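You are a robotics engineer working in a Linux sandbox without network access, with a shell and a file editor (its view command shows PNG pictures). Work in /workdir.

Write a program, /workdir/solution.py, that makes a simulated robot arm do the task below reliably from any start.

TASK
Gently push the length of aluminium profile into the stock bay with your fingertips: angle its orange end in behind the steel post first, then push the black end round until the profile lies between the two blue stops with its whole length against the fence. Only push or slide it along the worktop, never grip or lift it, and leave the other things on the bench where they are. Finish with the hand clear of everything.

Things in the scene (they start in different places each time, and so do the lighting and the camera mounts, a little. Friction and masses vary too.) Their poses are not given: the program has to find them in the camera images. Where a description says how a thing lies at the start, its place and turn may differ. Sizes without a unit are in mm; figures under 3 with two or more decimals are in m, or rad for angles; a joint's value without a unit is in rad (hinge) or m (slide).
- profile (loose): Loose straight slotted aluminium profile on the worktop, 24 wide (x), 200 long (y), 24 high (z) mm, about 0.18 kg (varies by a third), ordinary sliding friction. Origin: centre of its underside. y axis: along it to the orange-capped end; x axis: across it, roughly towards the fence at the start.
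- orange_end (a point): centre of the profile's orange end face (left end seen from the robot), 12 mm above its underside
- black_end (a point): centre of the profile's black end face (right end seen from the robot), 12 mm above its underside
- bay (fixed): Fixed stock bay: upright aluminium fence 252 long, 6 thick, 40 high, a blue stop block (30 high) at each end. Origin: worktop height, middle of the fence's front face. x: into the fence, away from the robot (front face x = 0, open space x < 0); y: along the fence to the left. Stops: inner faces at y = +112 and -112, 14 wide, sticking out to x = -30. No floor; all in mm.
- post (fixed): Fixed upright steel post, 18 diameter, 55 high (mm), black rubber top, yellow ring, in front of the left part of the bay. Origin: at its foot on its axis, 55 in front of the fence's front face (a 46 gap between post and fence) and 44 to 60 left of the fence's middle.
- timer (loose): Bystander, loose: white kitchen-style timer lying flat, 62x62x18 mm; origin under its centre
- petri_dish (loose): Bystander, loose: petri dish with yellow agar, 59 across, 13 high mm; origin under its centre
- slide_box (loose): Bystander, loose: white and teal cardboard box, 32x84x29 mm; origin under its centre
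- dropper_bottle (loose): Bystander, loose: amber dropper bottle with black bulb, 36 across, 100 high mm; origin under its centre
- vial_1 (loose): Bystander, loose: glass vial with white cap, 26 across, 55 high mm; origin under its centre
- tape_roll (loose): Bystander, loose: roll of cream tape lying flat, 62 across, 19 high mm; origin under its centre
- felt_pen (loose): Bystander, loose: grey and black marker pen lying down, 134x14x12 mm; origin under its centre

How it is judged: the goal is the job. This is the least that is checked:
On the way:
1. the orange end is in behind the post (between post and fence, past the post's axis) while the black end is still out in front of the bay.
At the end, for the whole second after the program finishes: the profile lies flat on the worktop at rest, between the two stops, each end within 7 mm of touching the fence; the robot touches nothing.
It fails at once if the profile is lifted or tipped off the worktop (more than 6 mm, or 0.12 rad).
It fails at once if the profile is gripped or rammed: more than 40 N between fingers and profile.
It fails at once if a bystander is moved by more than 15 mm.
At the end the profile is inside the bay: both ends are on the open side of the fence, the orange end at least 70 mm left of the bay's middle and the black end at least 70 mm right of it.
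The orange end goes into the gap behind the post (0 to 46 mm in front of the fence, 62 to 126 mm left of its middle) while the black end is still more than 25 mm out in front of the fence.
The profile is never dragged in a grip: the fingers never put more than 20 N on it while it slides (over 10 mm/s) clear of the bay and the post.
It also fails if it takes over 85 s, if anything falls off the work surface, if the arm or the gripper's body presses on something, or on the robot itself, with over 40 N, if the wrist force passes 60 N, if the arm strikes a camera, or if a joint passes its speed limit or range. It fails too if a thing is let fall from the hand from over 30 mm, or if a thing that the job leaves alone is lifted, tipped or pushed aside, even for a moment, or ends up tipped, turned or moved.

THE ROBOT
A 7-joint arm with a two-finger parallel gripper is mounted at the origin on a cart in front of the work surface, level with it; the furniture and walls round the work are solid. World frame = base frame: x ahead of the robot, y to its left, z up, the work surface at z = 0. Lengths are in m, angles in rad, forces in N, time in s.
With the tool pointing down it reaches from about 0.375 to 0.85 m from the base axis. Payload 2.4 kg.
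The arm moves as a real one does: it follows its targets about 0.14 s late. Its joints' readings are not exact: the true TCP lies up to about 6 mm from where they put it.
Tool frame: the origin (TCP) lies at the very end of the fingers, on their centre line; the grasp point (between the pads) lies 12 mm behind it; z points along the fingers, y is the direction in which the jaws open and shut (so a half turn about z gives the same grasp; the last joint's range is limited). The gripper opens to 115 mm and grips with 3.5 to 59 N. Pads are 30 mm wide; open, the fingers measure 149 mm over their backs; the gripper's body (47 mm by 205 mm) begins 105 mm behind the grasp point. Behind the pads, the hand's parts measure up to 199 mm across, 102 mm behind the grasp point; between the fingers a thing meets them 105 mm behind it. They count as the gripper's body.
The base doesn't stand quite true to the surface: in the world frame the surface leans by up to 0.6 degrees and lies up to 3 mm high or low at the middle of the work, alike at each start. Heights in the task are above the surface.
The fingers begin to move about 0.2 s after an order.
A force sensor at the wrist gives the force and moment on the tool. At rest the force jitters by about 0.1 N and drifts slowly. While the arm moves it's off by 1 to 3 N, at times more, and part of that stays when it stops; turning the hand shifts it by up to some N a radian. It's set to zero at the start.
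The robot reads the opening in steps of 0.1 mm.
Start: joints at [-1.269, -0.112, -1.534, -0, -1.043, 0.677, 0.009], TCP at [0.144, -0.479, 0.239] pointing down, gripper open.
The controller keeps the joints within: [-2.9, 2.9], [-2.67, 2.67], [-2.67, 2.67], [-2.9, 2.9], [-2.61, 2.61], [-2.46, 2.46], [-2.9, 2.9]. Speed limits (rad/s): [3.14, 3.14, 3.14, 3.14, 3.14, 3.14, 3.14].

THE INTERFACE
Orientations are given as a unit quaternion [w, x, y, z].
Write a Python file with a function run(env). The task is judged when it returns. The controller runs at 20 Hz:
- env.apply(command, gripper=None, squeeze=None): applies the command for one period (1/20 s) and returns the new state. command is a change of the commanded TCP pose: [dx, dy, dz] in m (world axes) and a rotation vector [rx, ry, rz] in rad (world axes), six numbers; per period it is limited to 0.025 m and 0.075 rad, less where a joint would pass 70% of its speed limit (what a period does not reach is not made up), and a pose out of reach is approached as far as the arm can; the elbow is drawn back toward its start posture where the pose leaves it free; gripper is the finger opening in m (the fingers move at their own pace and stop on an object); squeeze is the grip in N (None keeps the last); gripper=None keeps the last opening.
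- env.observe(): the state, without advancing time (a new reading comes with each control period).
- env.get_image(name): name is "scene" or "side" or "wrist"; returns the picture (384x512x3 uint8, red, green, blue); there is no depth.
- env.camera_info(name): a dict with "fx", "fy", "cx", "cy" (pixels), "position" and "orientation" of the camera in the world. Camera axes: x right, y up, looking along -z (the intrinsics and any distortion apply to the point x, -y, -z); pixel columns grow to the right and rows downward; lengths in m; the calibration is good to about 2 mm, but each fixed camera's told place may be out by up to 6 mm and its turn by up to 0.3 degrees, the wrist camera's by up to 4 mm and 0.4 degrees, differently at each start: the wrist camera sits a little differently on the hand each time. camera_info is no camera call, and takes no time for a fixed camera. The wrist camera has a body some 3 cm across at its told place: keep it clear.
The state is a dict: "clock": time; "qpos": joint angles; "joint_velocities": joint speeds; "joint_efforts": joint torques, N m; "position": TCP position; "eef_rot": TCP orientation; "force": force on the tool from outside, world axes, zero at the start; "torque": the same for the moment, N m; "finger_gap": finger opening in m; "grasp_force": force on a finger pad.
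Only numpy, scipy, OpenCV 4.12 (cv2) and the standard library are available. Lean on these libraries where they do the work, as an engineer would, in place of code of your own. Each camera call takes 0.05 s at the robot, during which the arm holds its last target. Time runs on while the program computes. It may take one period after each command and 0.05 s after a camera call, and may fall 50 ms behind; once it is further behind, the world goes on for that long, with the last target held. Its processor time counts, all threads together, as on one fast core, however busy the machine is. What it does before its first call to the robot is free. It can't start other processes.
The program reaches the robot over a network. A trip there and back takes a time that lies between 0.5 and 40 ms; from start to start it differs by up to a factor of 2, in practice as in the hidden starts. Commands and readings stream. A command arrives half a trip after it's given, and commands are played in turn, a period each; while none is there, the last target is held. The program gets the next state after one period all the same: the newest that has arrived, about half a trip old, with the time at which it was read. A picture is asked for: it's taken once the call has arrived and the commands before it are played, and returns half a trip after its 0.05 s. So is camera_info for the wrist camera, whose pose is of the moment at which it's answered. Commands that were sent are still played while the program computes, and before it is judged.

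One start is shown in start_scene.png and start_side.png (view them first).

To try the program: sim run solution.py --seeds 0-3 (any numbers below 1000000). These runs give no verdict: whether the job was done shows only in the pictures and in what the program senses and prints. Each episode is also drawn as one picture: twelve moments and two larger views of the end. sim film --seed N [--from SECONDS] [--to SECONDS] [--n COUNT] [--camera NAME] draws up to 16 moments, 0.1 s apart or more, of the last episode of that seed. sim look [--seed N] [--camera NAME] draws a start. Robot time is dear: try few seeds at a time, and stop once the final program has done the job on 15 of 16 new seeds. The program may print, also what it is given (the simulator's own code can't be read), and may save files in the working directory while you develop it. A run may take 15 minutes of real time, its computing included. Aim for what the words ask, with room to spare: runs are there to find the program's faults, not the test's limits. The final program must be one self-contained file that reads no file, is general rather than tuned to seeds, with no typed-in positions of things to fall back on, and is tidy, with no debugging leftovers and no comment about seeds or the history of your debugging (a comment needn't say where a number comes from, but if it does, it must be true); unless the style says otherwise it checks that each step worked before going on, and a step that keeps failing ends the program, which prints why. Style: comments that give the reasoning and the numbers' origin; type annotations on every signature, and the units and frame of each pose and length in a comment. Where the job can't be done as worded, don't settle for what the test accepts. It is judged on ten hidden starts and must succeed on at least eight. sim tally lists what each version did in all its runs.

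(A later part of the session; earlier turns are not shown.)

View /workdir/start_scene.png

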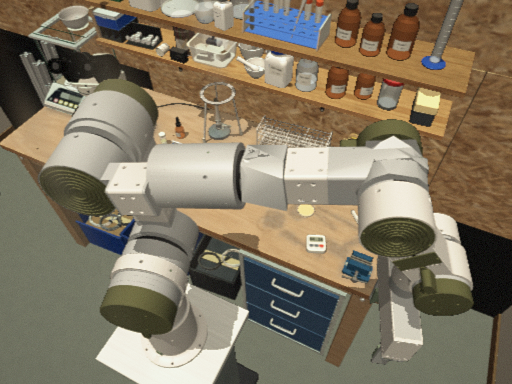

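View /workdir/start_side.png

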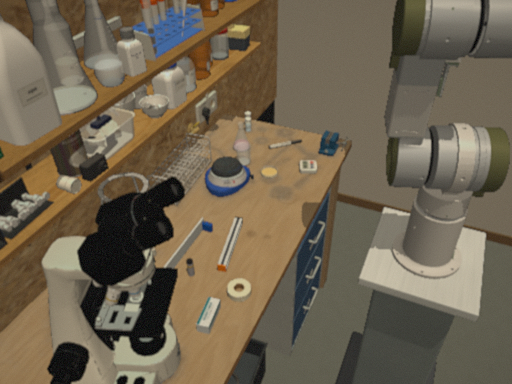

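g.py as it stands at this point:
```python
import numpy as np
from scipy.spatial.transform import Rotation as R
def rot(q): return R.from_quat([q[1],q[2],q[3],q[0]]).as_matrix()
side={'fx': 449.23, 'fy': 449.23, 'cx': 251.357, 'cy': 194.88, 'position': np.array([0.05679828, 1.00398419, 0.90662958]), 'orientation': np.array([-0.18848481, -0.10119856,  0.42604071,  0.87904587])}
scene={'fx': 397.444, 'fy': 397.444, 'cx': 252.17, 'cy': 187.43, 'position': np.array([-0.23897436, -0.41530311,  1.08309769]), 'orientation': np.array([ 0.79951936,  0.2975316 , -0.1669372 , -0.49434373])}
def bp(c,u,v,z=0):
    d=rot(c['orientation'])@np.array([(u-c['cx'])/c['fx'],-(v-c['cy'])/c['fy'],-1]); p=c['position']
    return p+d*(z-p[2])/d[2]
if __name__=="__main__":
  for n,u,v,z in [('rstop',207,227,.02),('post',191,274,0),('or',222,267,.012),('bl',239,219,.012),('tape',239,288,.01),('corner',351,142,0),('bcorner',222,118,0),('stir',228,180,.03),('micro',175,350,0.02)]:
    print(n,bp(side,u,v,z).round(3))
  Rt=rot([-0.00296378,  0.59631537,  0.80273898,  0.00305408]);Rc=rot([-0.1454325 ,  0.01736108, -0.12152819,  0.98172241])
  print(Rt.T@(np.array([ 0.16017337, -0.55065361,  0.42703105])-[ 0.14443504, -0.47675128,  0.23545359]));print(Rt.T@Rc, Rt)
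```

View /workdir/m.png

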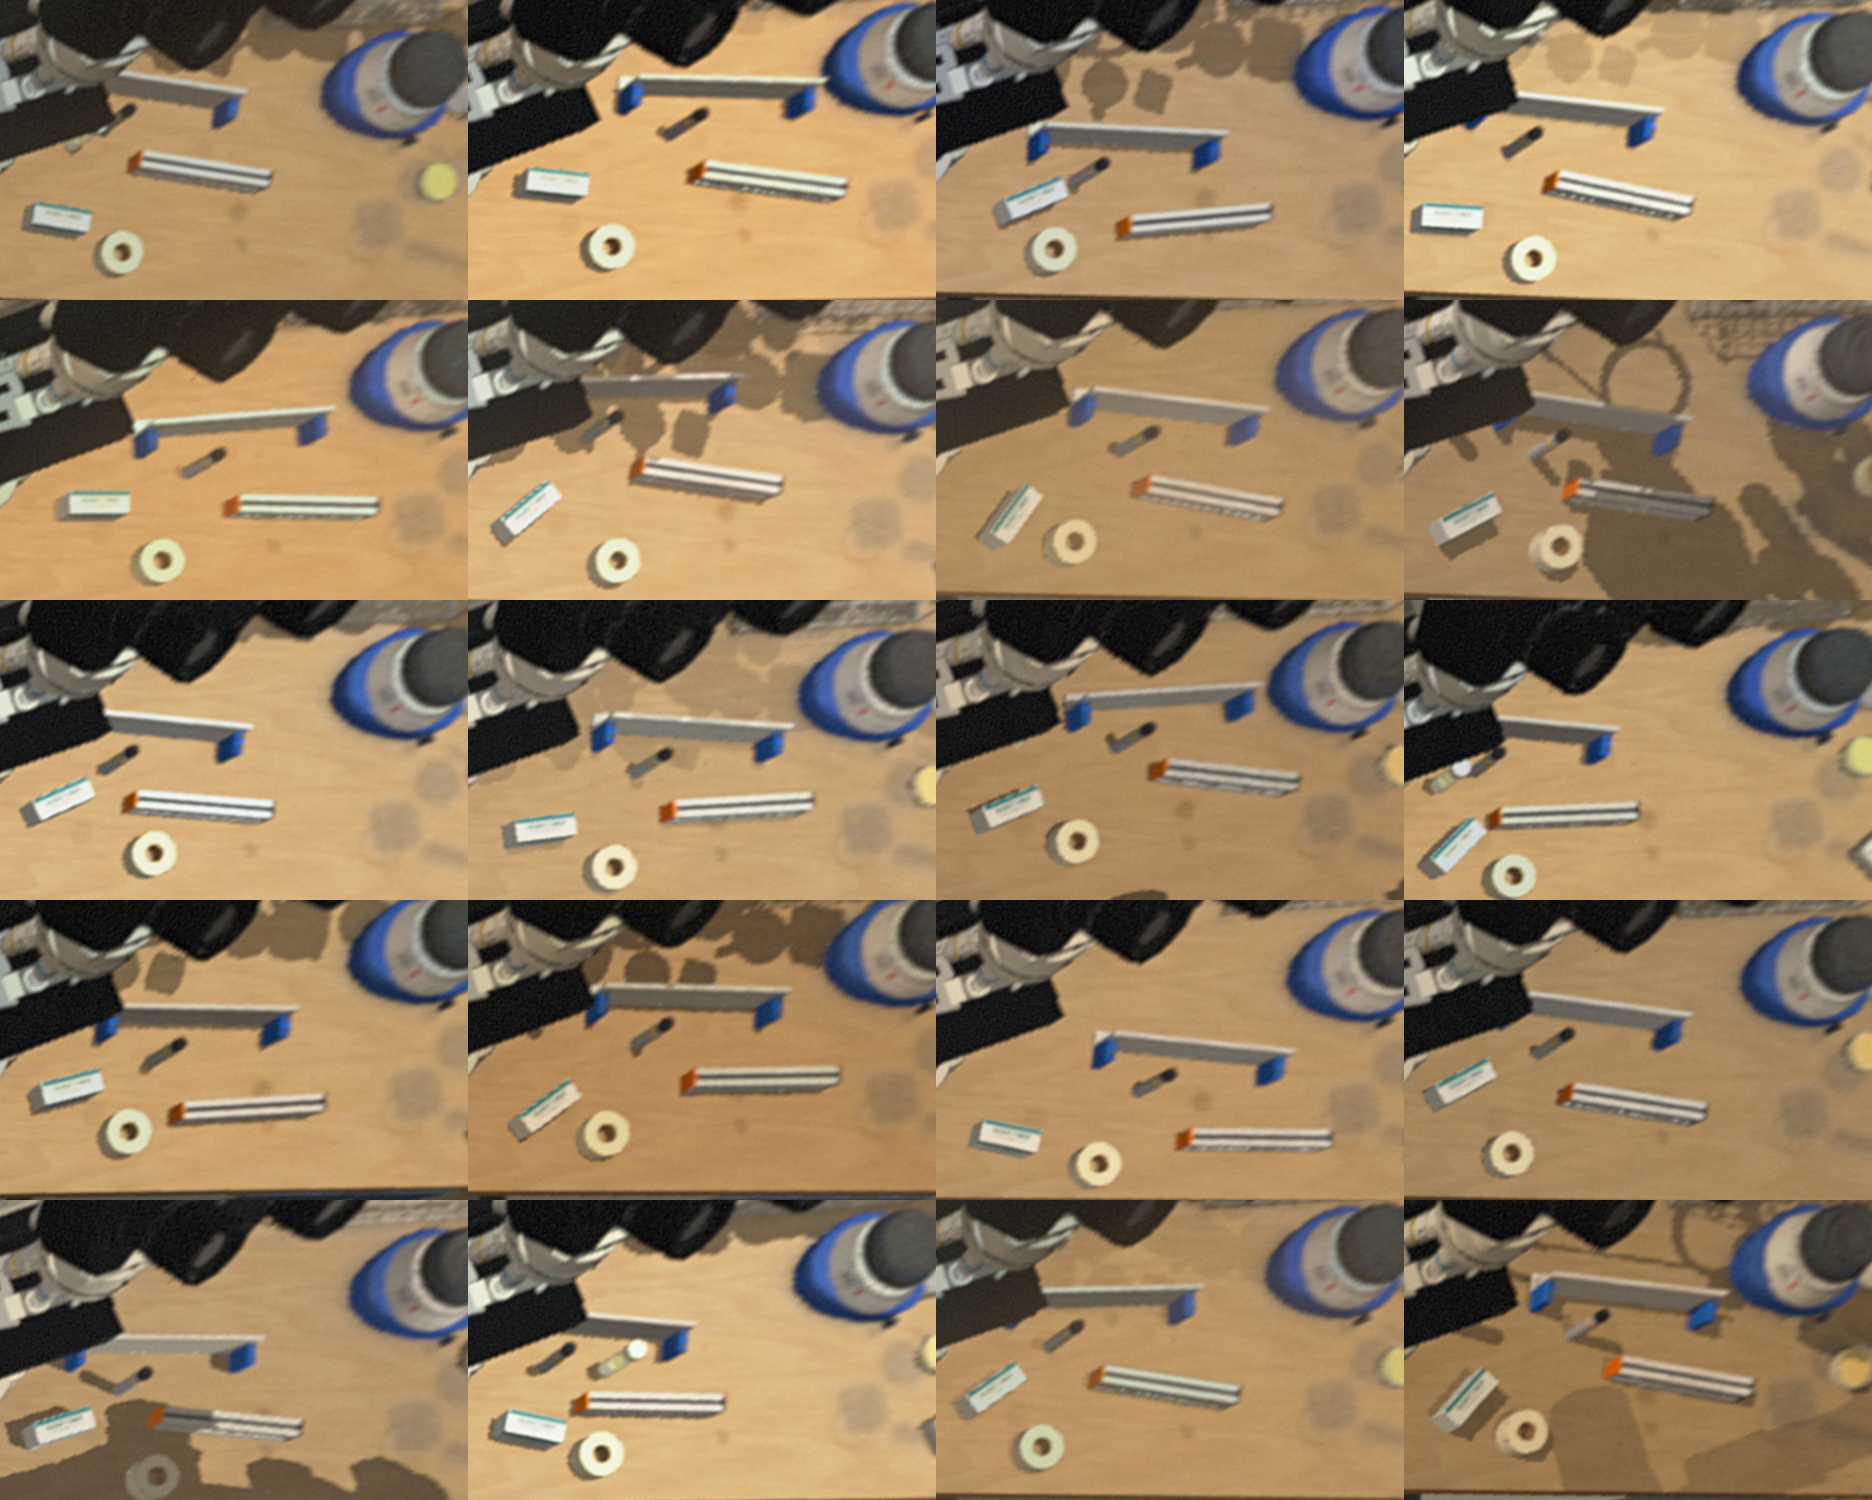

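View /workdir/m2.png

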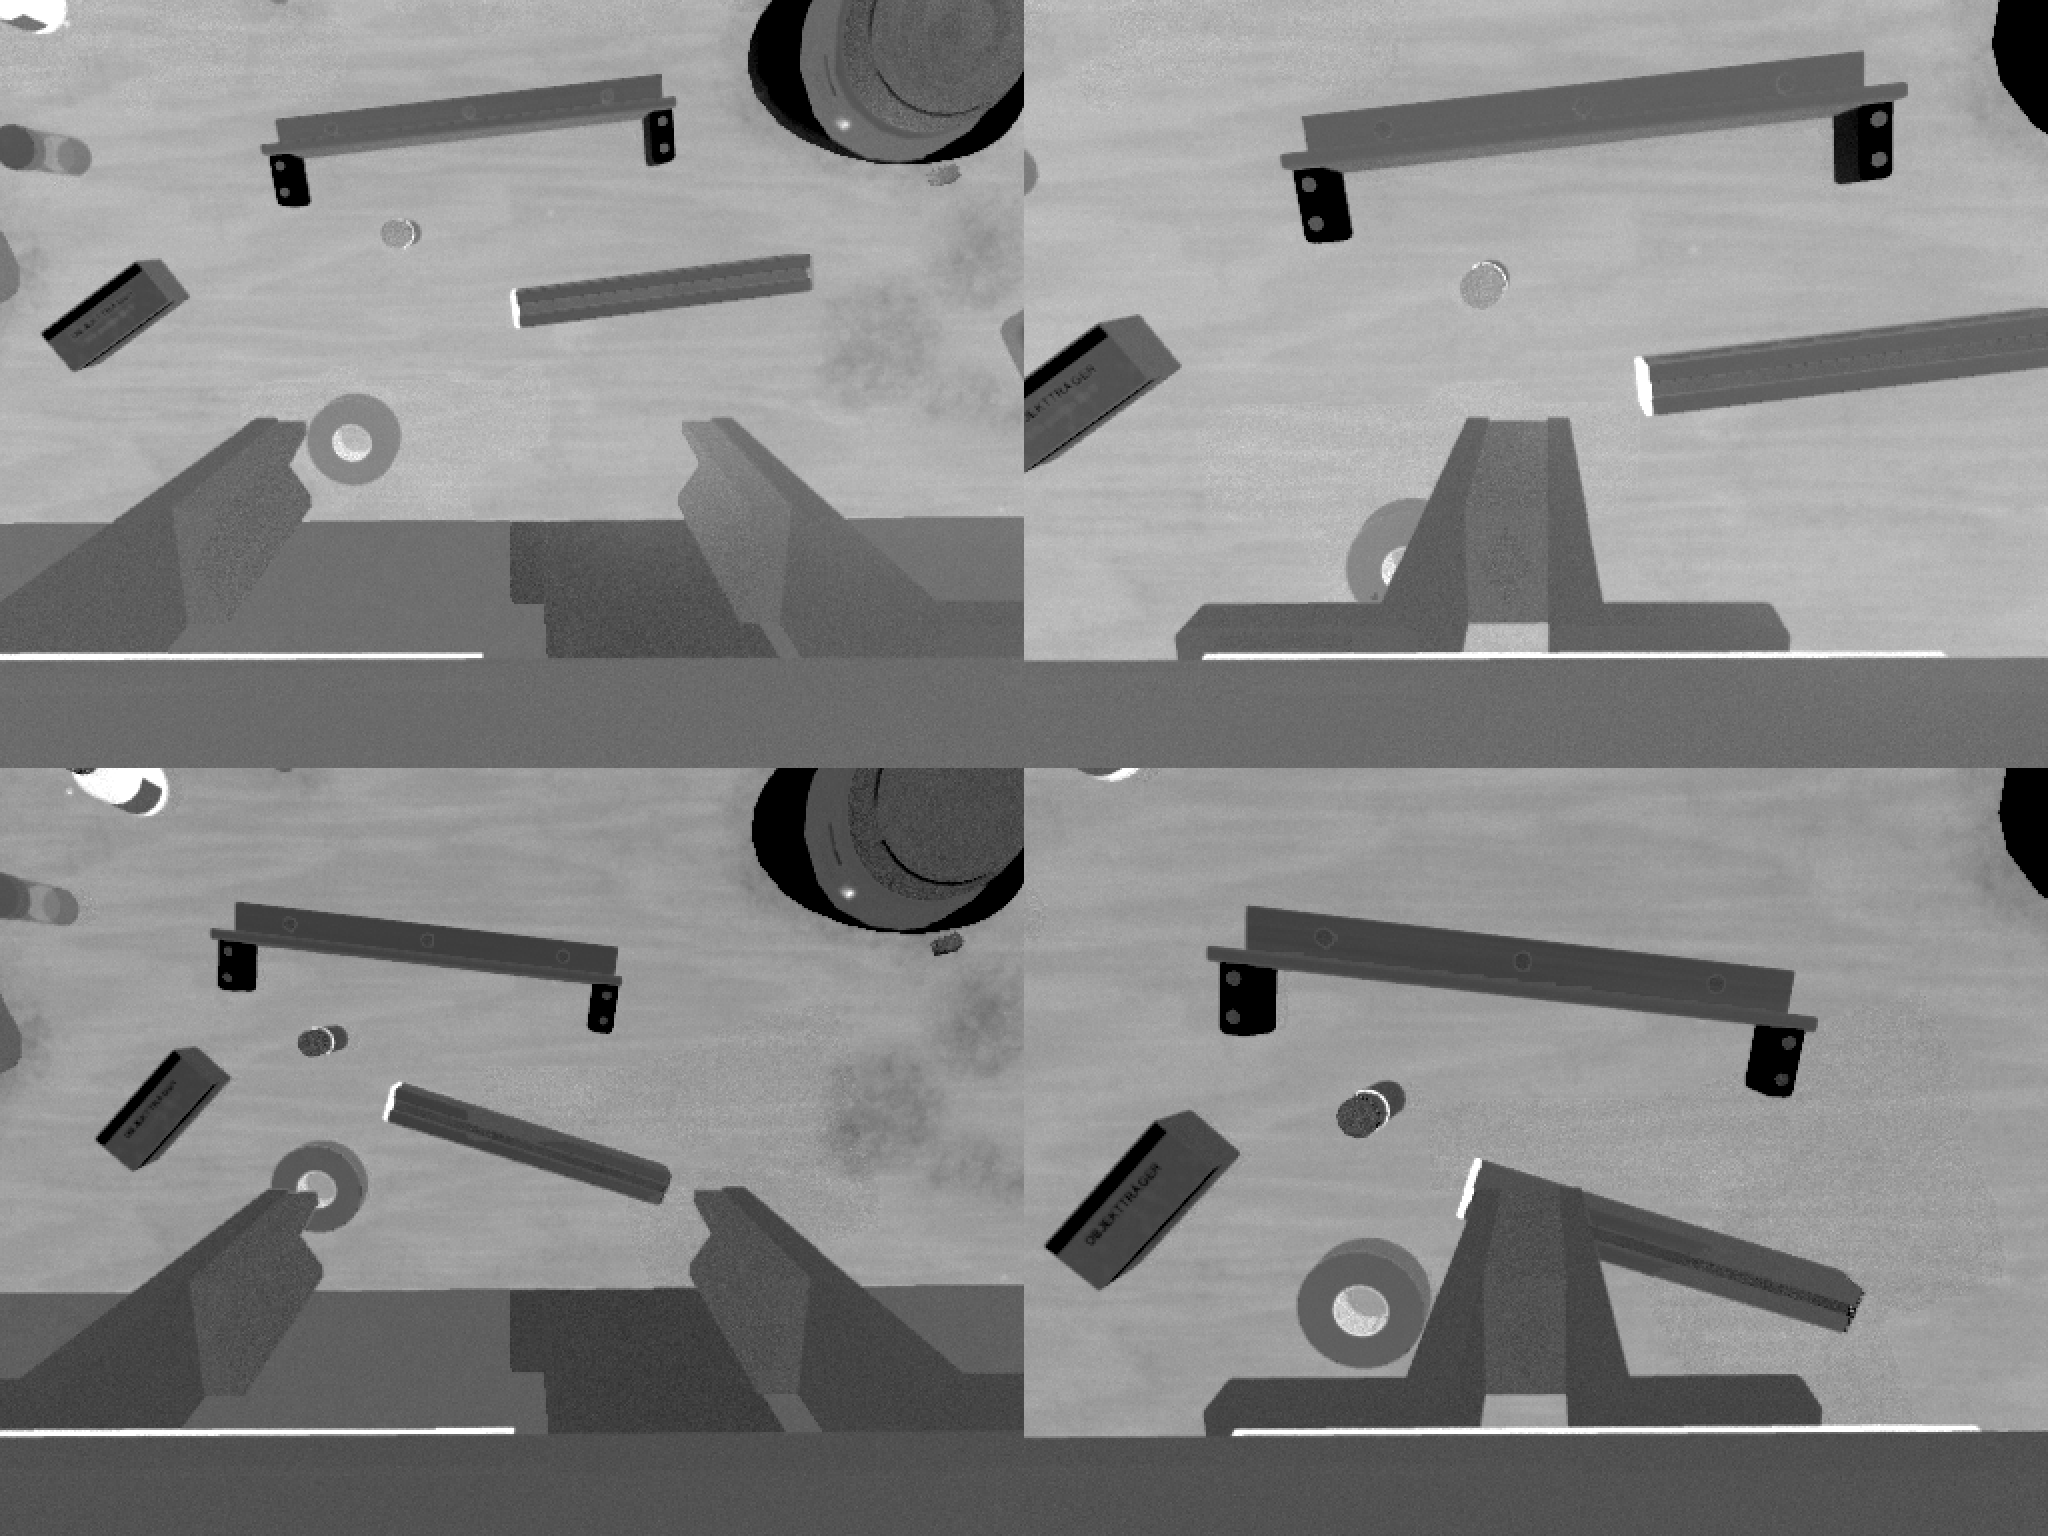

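```bash
cd /workdir; sim run probe.py --seeds 21 | tail -3; for s in $(seq 24 65); do sim look --seed $s --camera side >/dev/null; done
python3 -c "
import cv2,numpy as np
from g import *
out=[]
xs=np.linspace(.72,.33,195); ys=np.linspace(.50,-.15,325)
Y,X=np.meshgrid(ys,xs); P=np.stack([X,Y,0*X+.02],-1)
c=side; q=(P-c['position'])@rot(c['orientation'])
u=(c['cx']+c['fx']*q[...,0]/-q[...,2]).astype('f');v=(c['cy']-c['fy']*q[...,1]/-q[...,2]).astype('f')
for i in range(24,66): out.append(cv2.putText(cv2.remap(cv2.imread(f'pics/look_{i}.png'),u,v,cv2.INTER_CUBIC),str(i),(5,20),0,.6,(0,255,0),2))
cv2.imwrite('m.png',np.vstack([np.hstack(out[i:i+6]) for i in range(0,42,6)]))
import pickle
l,s=pickle.load(open(f'd/p2.pkl','rb'))
cv2.imwrite('m2.png',np.hstack([cv2.resize(s[i]['wrist'][0],None,fx=2,fy=2,interpolation=cv2.INTER_CUBIC) for i in (1,3)])[...,::-1])
"
```

View /workdir/m.png

View /workdir/m2.png

```text
    9.1083 [-0.     -0.002   0.0032] [-0.0015 -0.0087 -0.0001] [ 0.42  0.05 -1.61 -0.   -0.92  0.55  0.42] [-0.2  0.1 -0. ] 0.000484
seed 21 drawn, picture: /workdir/pics/film_4_21.png
1 run
```

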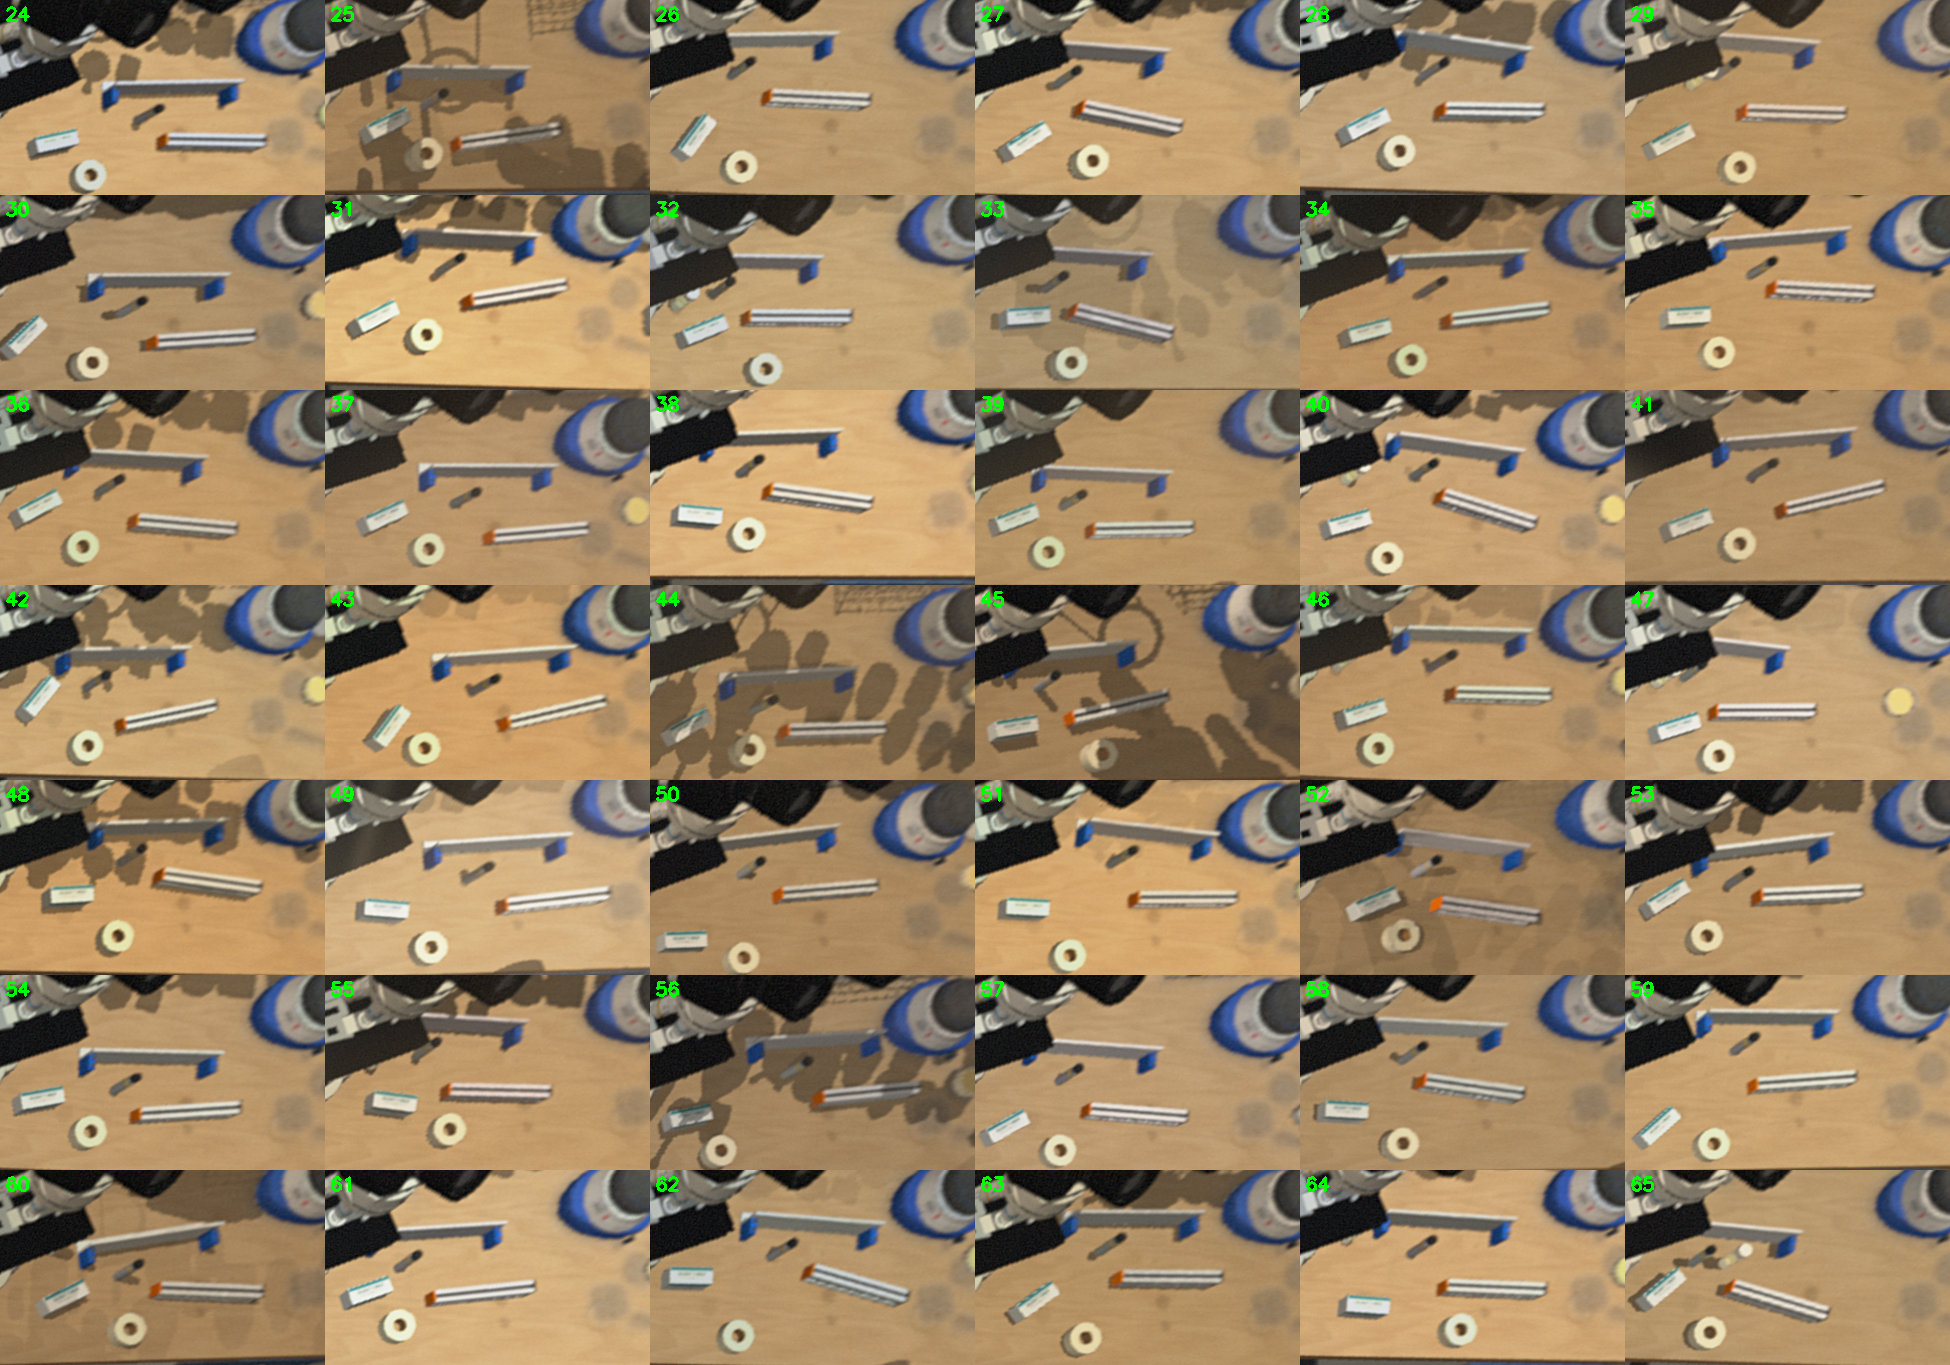

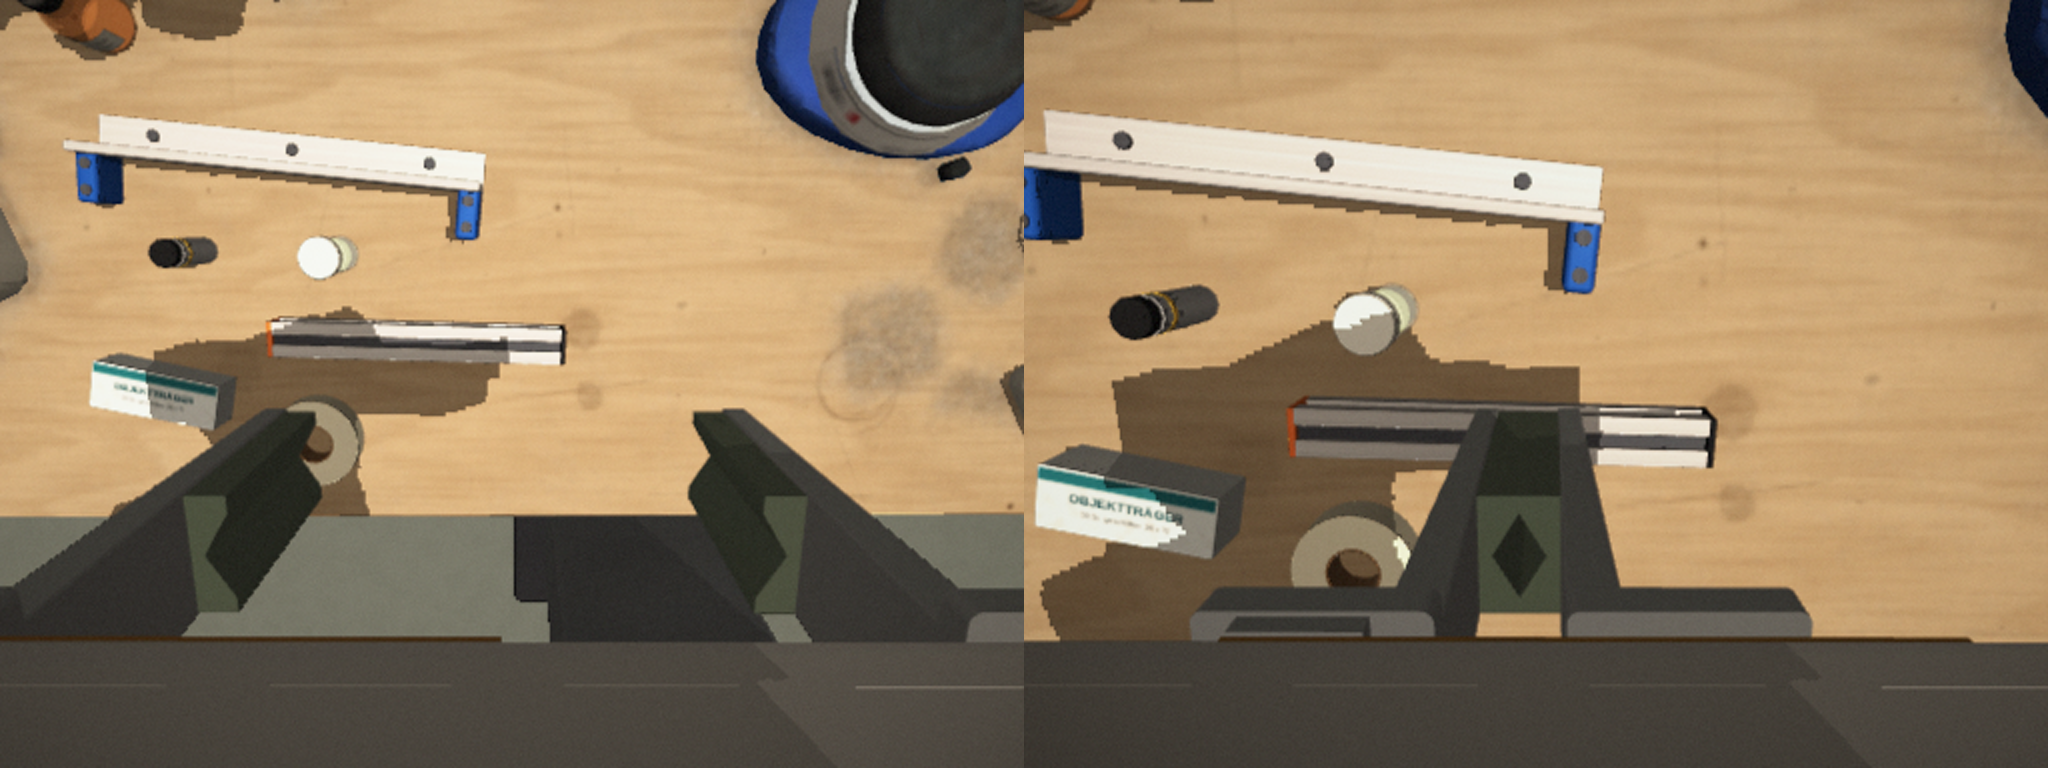

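```bash
cd /workdir; python3 -c "
import cv2,numpy as np,pickle
rows=[]
for k in (0,1,2):
  l,s=pickle.load(open(f'd/p{k}.pkl','rb'))
  a=[s[1]['wrist'][0][195:275,90:170],s[1]['wrist'][0][195:275,330:410],s[3]['wrist'][0][195:275,210:290]]
  rows.append(np.hstack([cv2.resize(np.clip(x*1.6,0,255).astype('u1'),None,fx=6,fy=6,interpolation=cv2.INTER_NEAREST) for x in a]))
cv2.imwrite('m.png',np.vstack(rows)[...,::-1])
l,s=pickle.load(open(f'd/p0.pkl','rb'))
a=cv2.resize(s[3]['side'][0][60:300,60:340],None,fx=4,fy=4,interpolation=cv2.INTER_CUBIC)
b=cv2.resize(s[3]['scene'][0][0:240,60:340],None,fx=4,fy=4,interpolation=cv2.INTER_CUBIC)
cv2.imwrite('m2.png',np.hstack([a,b])[...,::-1])
"
```

View /workdir/m.png

View /workdir/m2.png

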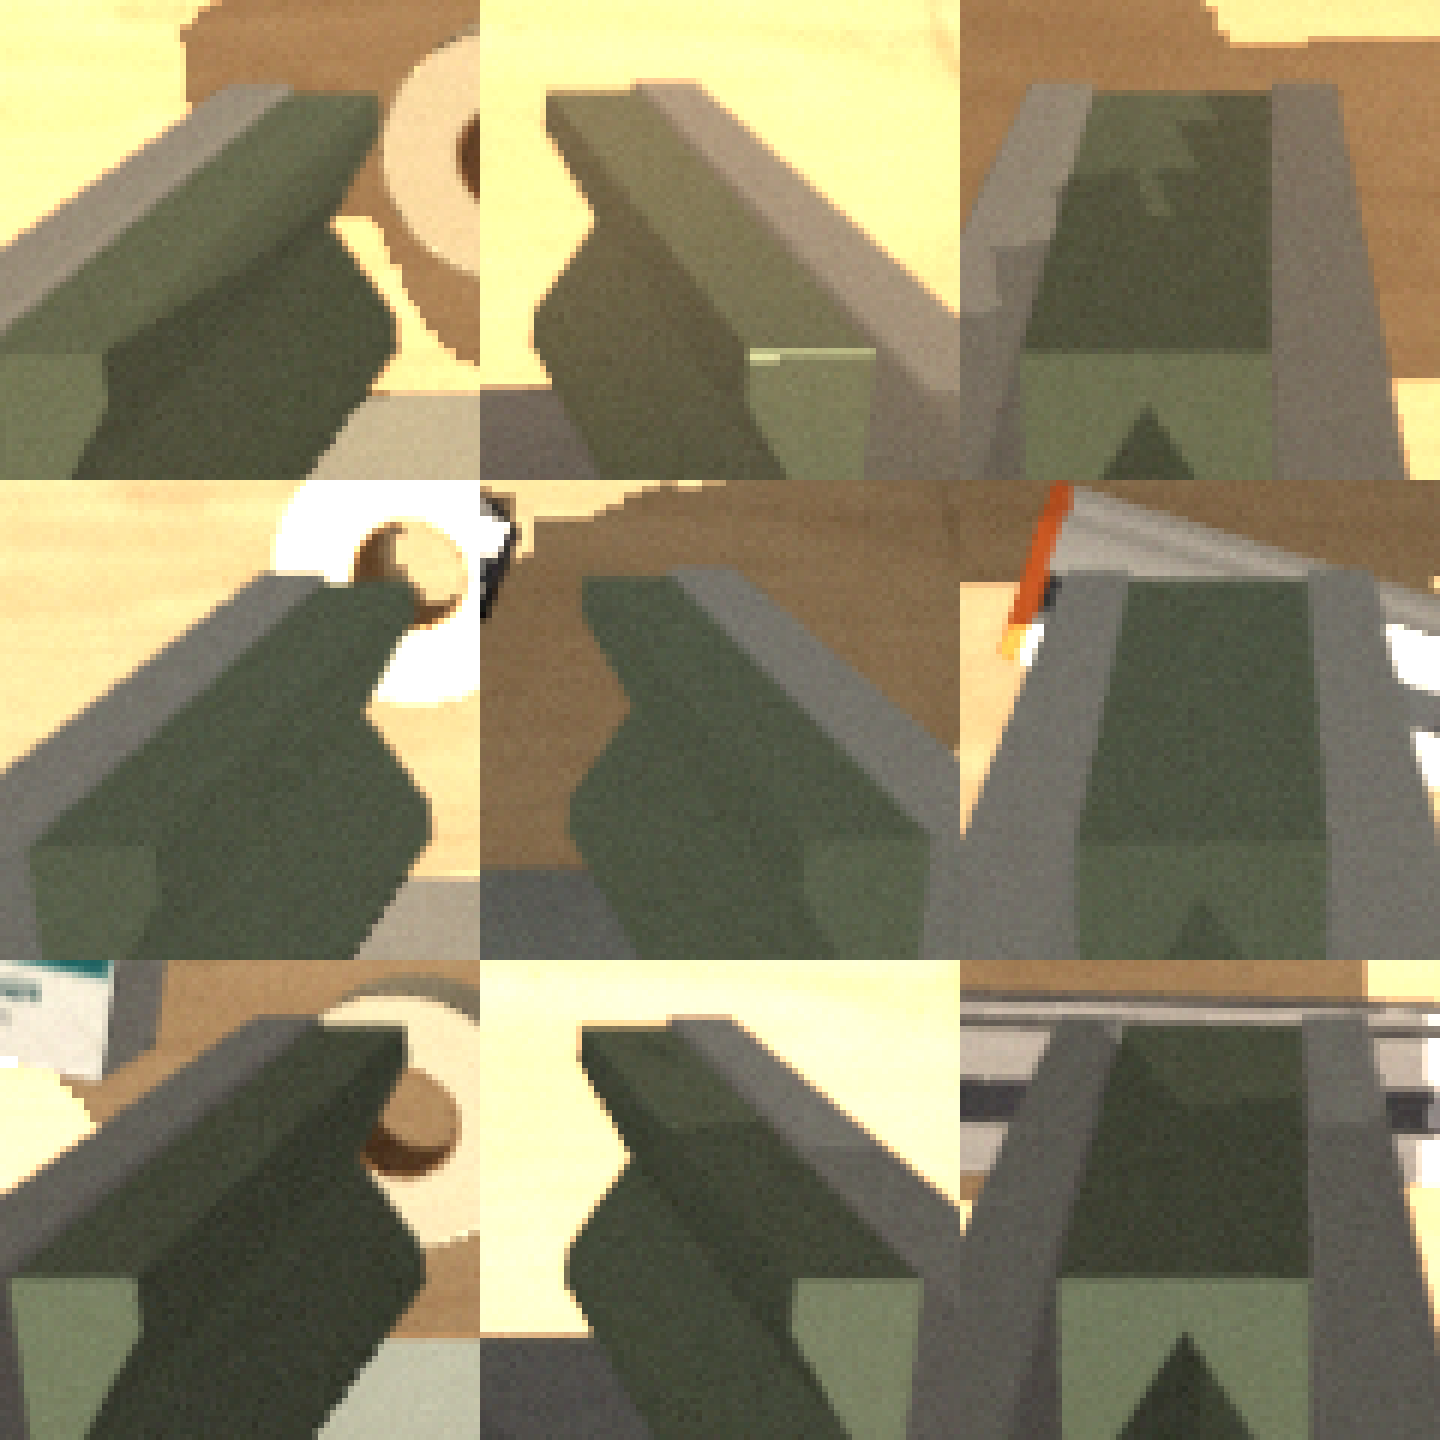

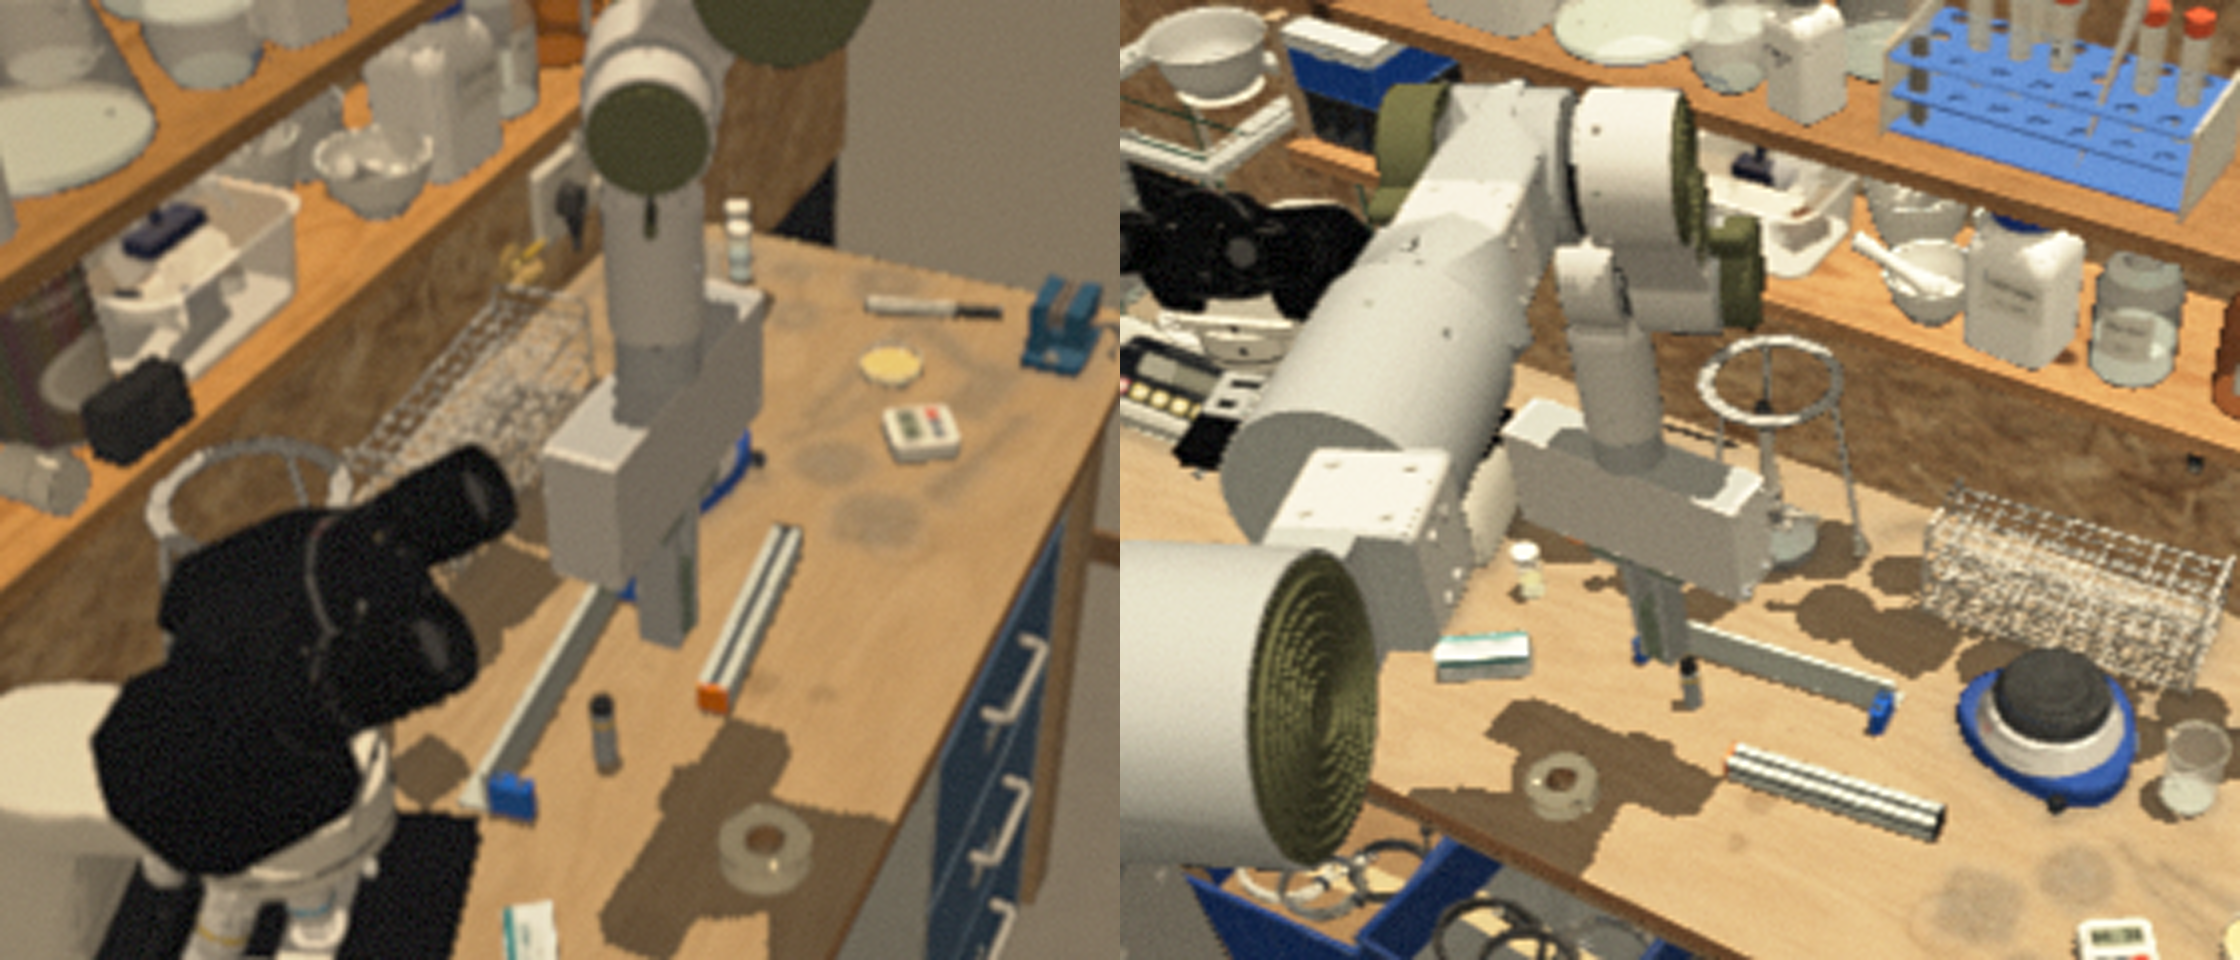

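```bash
cd /workdir; cat > tri.py <<'E'
import pickle,numpy as np
from g import *
l,s=pickle.load(open('d/p0.pkl','rb'))
def ray(c,u,v):
    d=rot(c['orientation'])@np.array([(u-c['cx'])/c['fx'],-(v-c['cy'])/c['fy'],-1]);return c['position'],d/np.linalg.norm(d)
def tri(*rs):
    A=sum(np.eye(3)-np.outer(d,d) for p,d in rs);b=sum((np.eye(3)-np.outer(d,d))@p for p,d in rs);x=np.linalg.solve(A,b)
    return x.round(3),[round(np.linalg.norm(np.cross(x-p,d)),3) for p,d in rs]
S=lambda u,v:ray(s[3]['side'][1],60+u/4,60+v/4);C=lambda u,v:ray(s[3]['scene'][1],60+(u-1120)/4,v/4)
print('eyepiece',tri(S(490,480),C(1350,235)),tri(S(440,650),C(1240,250)))
print('tripod ring',tri(S(250,505),C(1770,380)))
print('mortar',tri(S(372,160),C(1925,270)))
print('canister cap',tri(S(445,12),C(2020,220)))
print('stirrer top',tri(ray(s[1]['wrist'][1],474,12),C(2050,685)))
print('vial cap',tri(ray(s[1]['wrist'][1],10,73),C(1524,550)))
# shelf front edges: lines along y, intersect the planes of two views
def edge(a,b,c,d):
    n1=np.cross(a[1],b[1]);n2=np.cross(c[1],d[1]);return np.linalg.solve([n1,n2,[0,1,0]],[n1@a[0],n2@c[0],.2]).round(3)
print('low shelf',edge(S(0,580),S(560,135),C(1800,290),C(2230,440)))
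print('up shelf',edge(S(0,280),S(380,0),C(1400,25),C(2230,250)))
E
python3 tri.py
```

```text
eyepiece (array([0.485, 0.445, 0.439]), [np.float64(0.023), np.float64(0.023)]) (array([0.458, 0.537, 0.417]), [np.float64(0.022), np.float64(0.022)])
tripod ring (array([0.785, 0.278, 0.195]), [np.float64(0.004), np.float64(0.004)])
mortar (array([0.767, 0.109, 0.372]), [np.float64(0.002), np.float64(0.002)])
canister cap (array([0.752, 0.024, 0.446]), [np.float64(0.003), np.float64(0.003)])
stirrer top (array([ 0.658, -0.067,  0.077]), [np.float64(0.005), np.float64(0.005)])
vial cap (array([0.592, 0.438, 0.077]), [np.float64(0.001), np.float64(0.001)])
low shelf [0.388 0.2   0.622]
up shelf [0.772 0.2   0.458]
```

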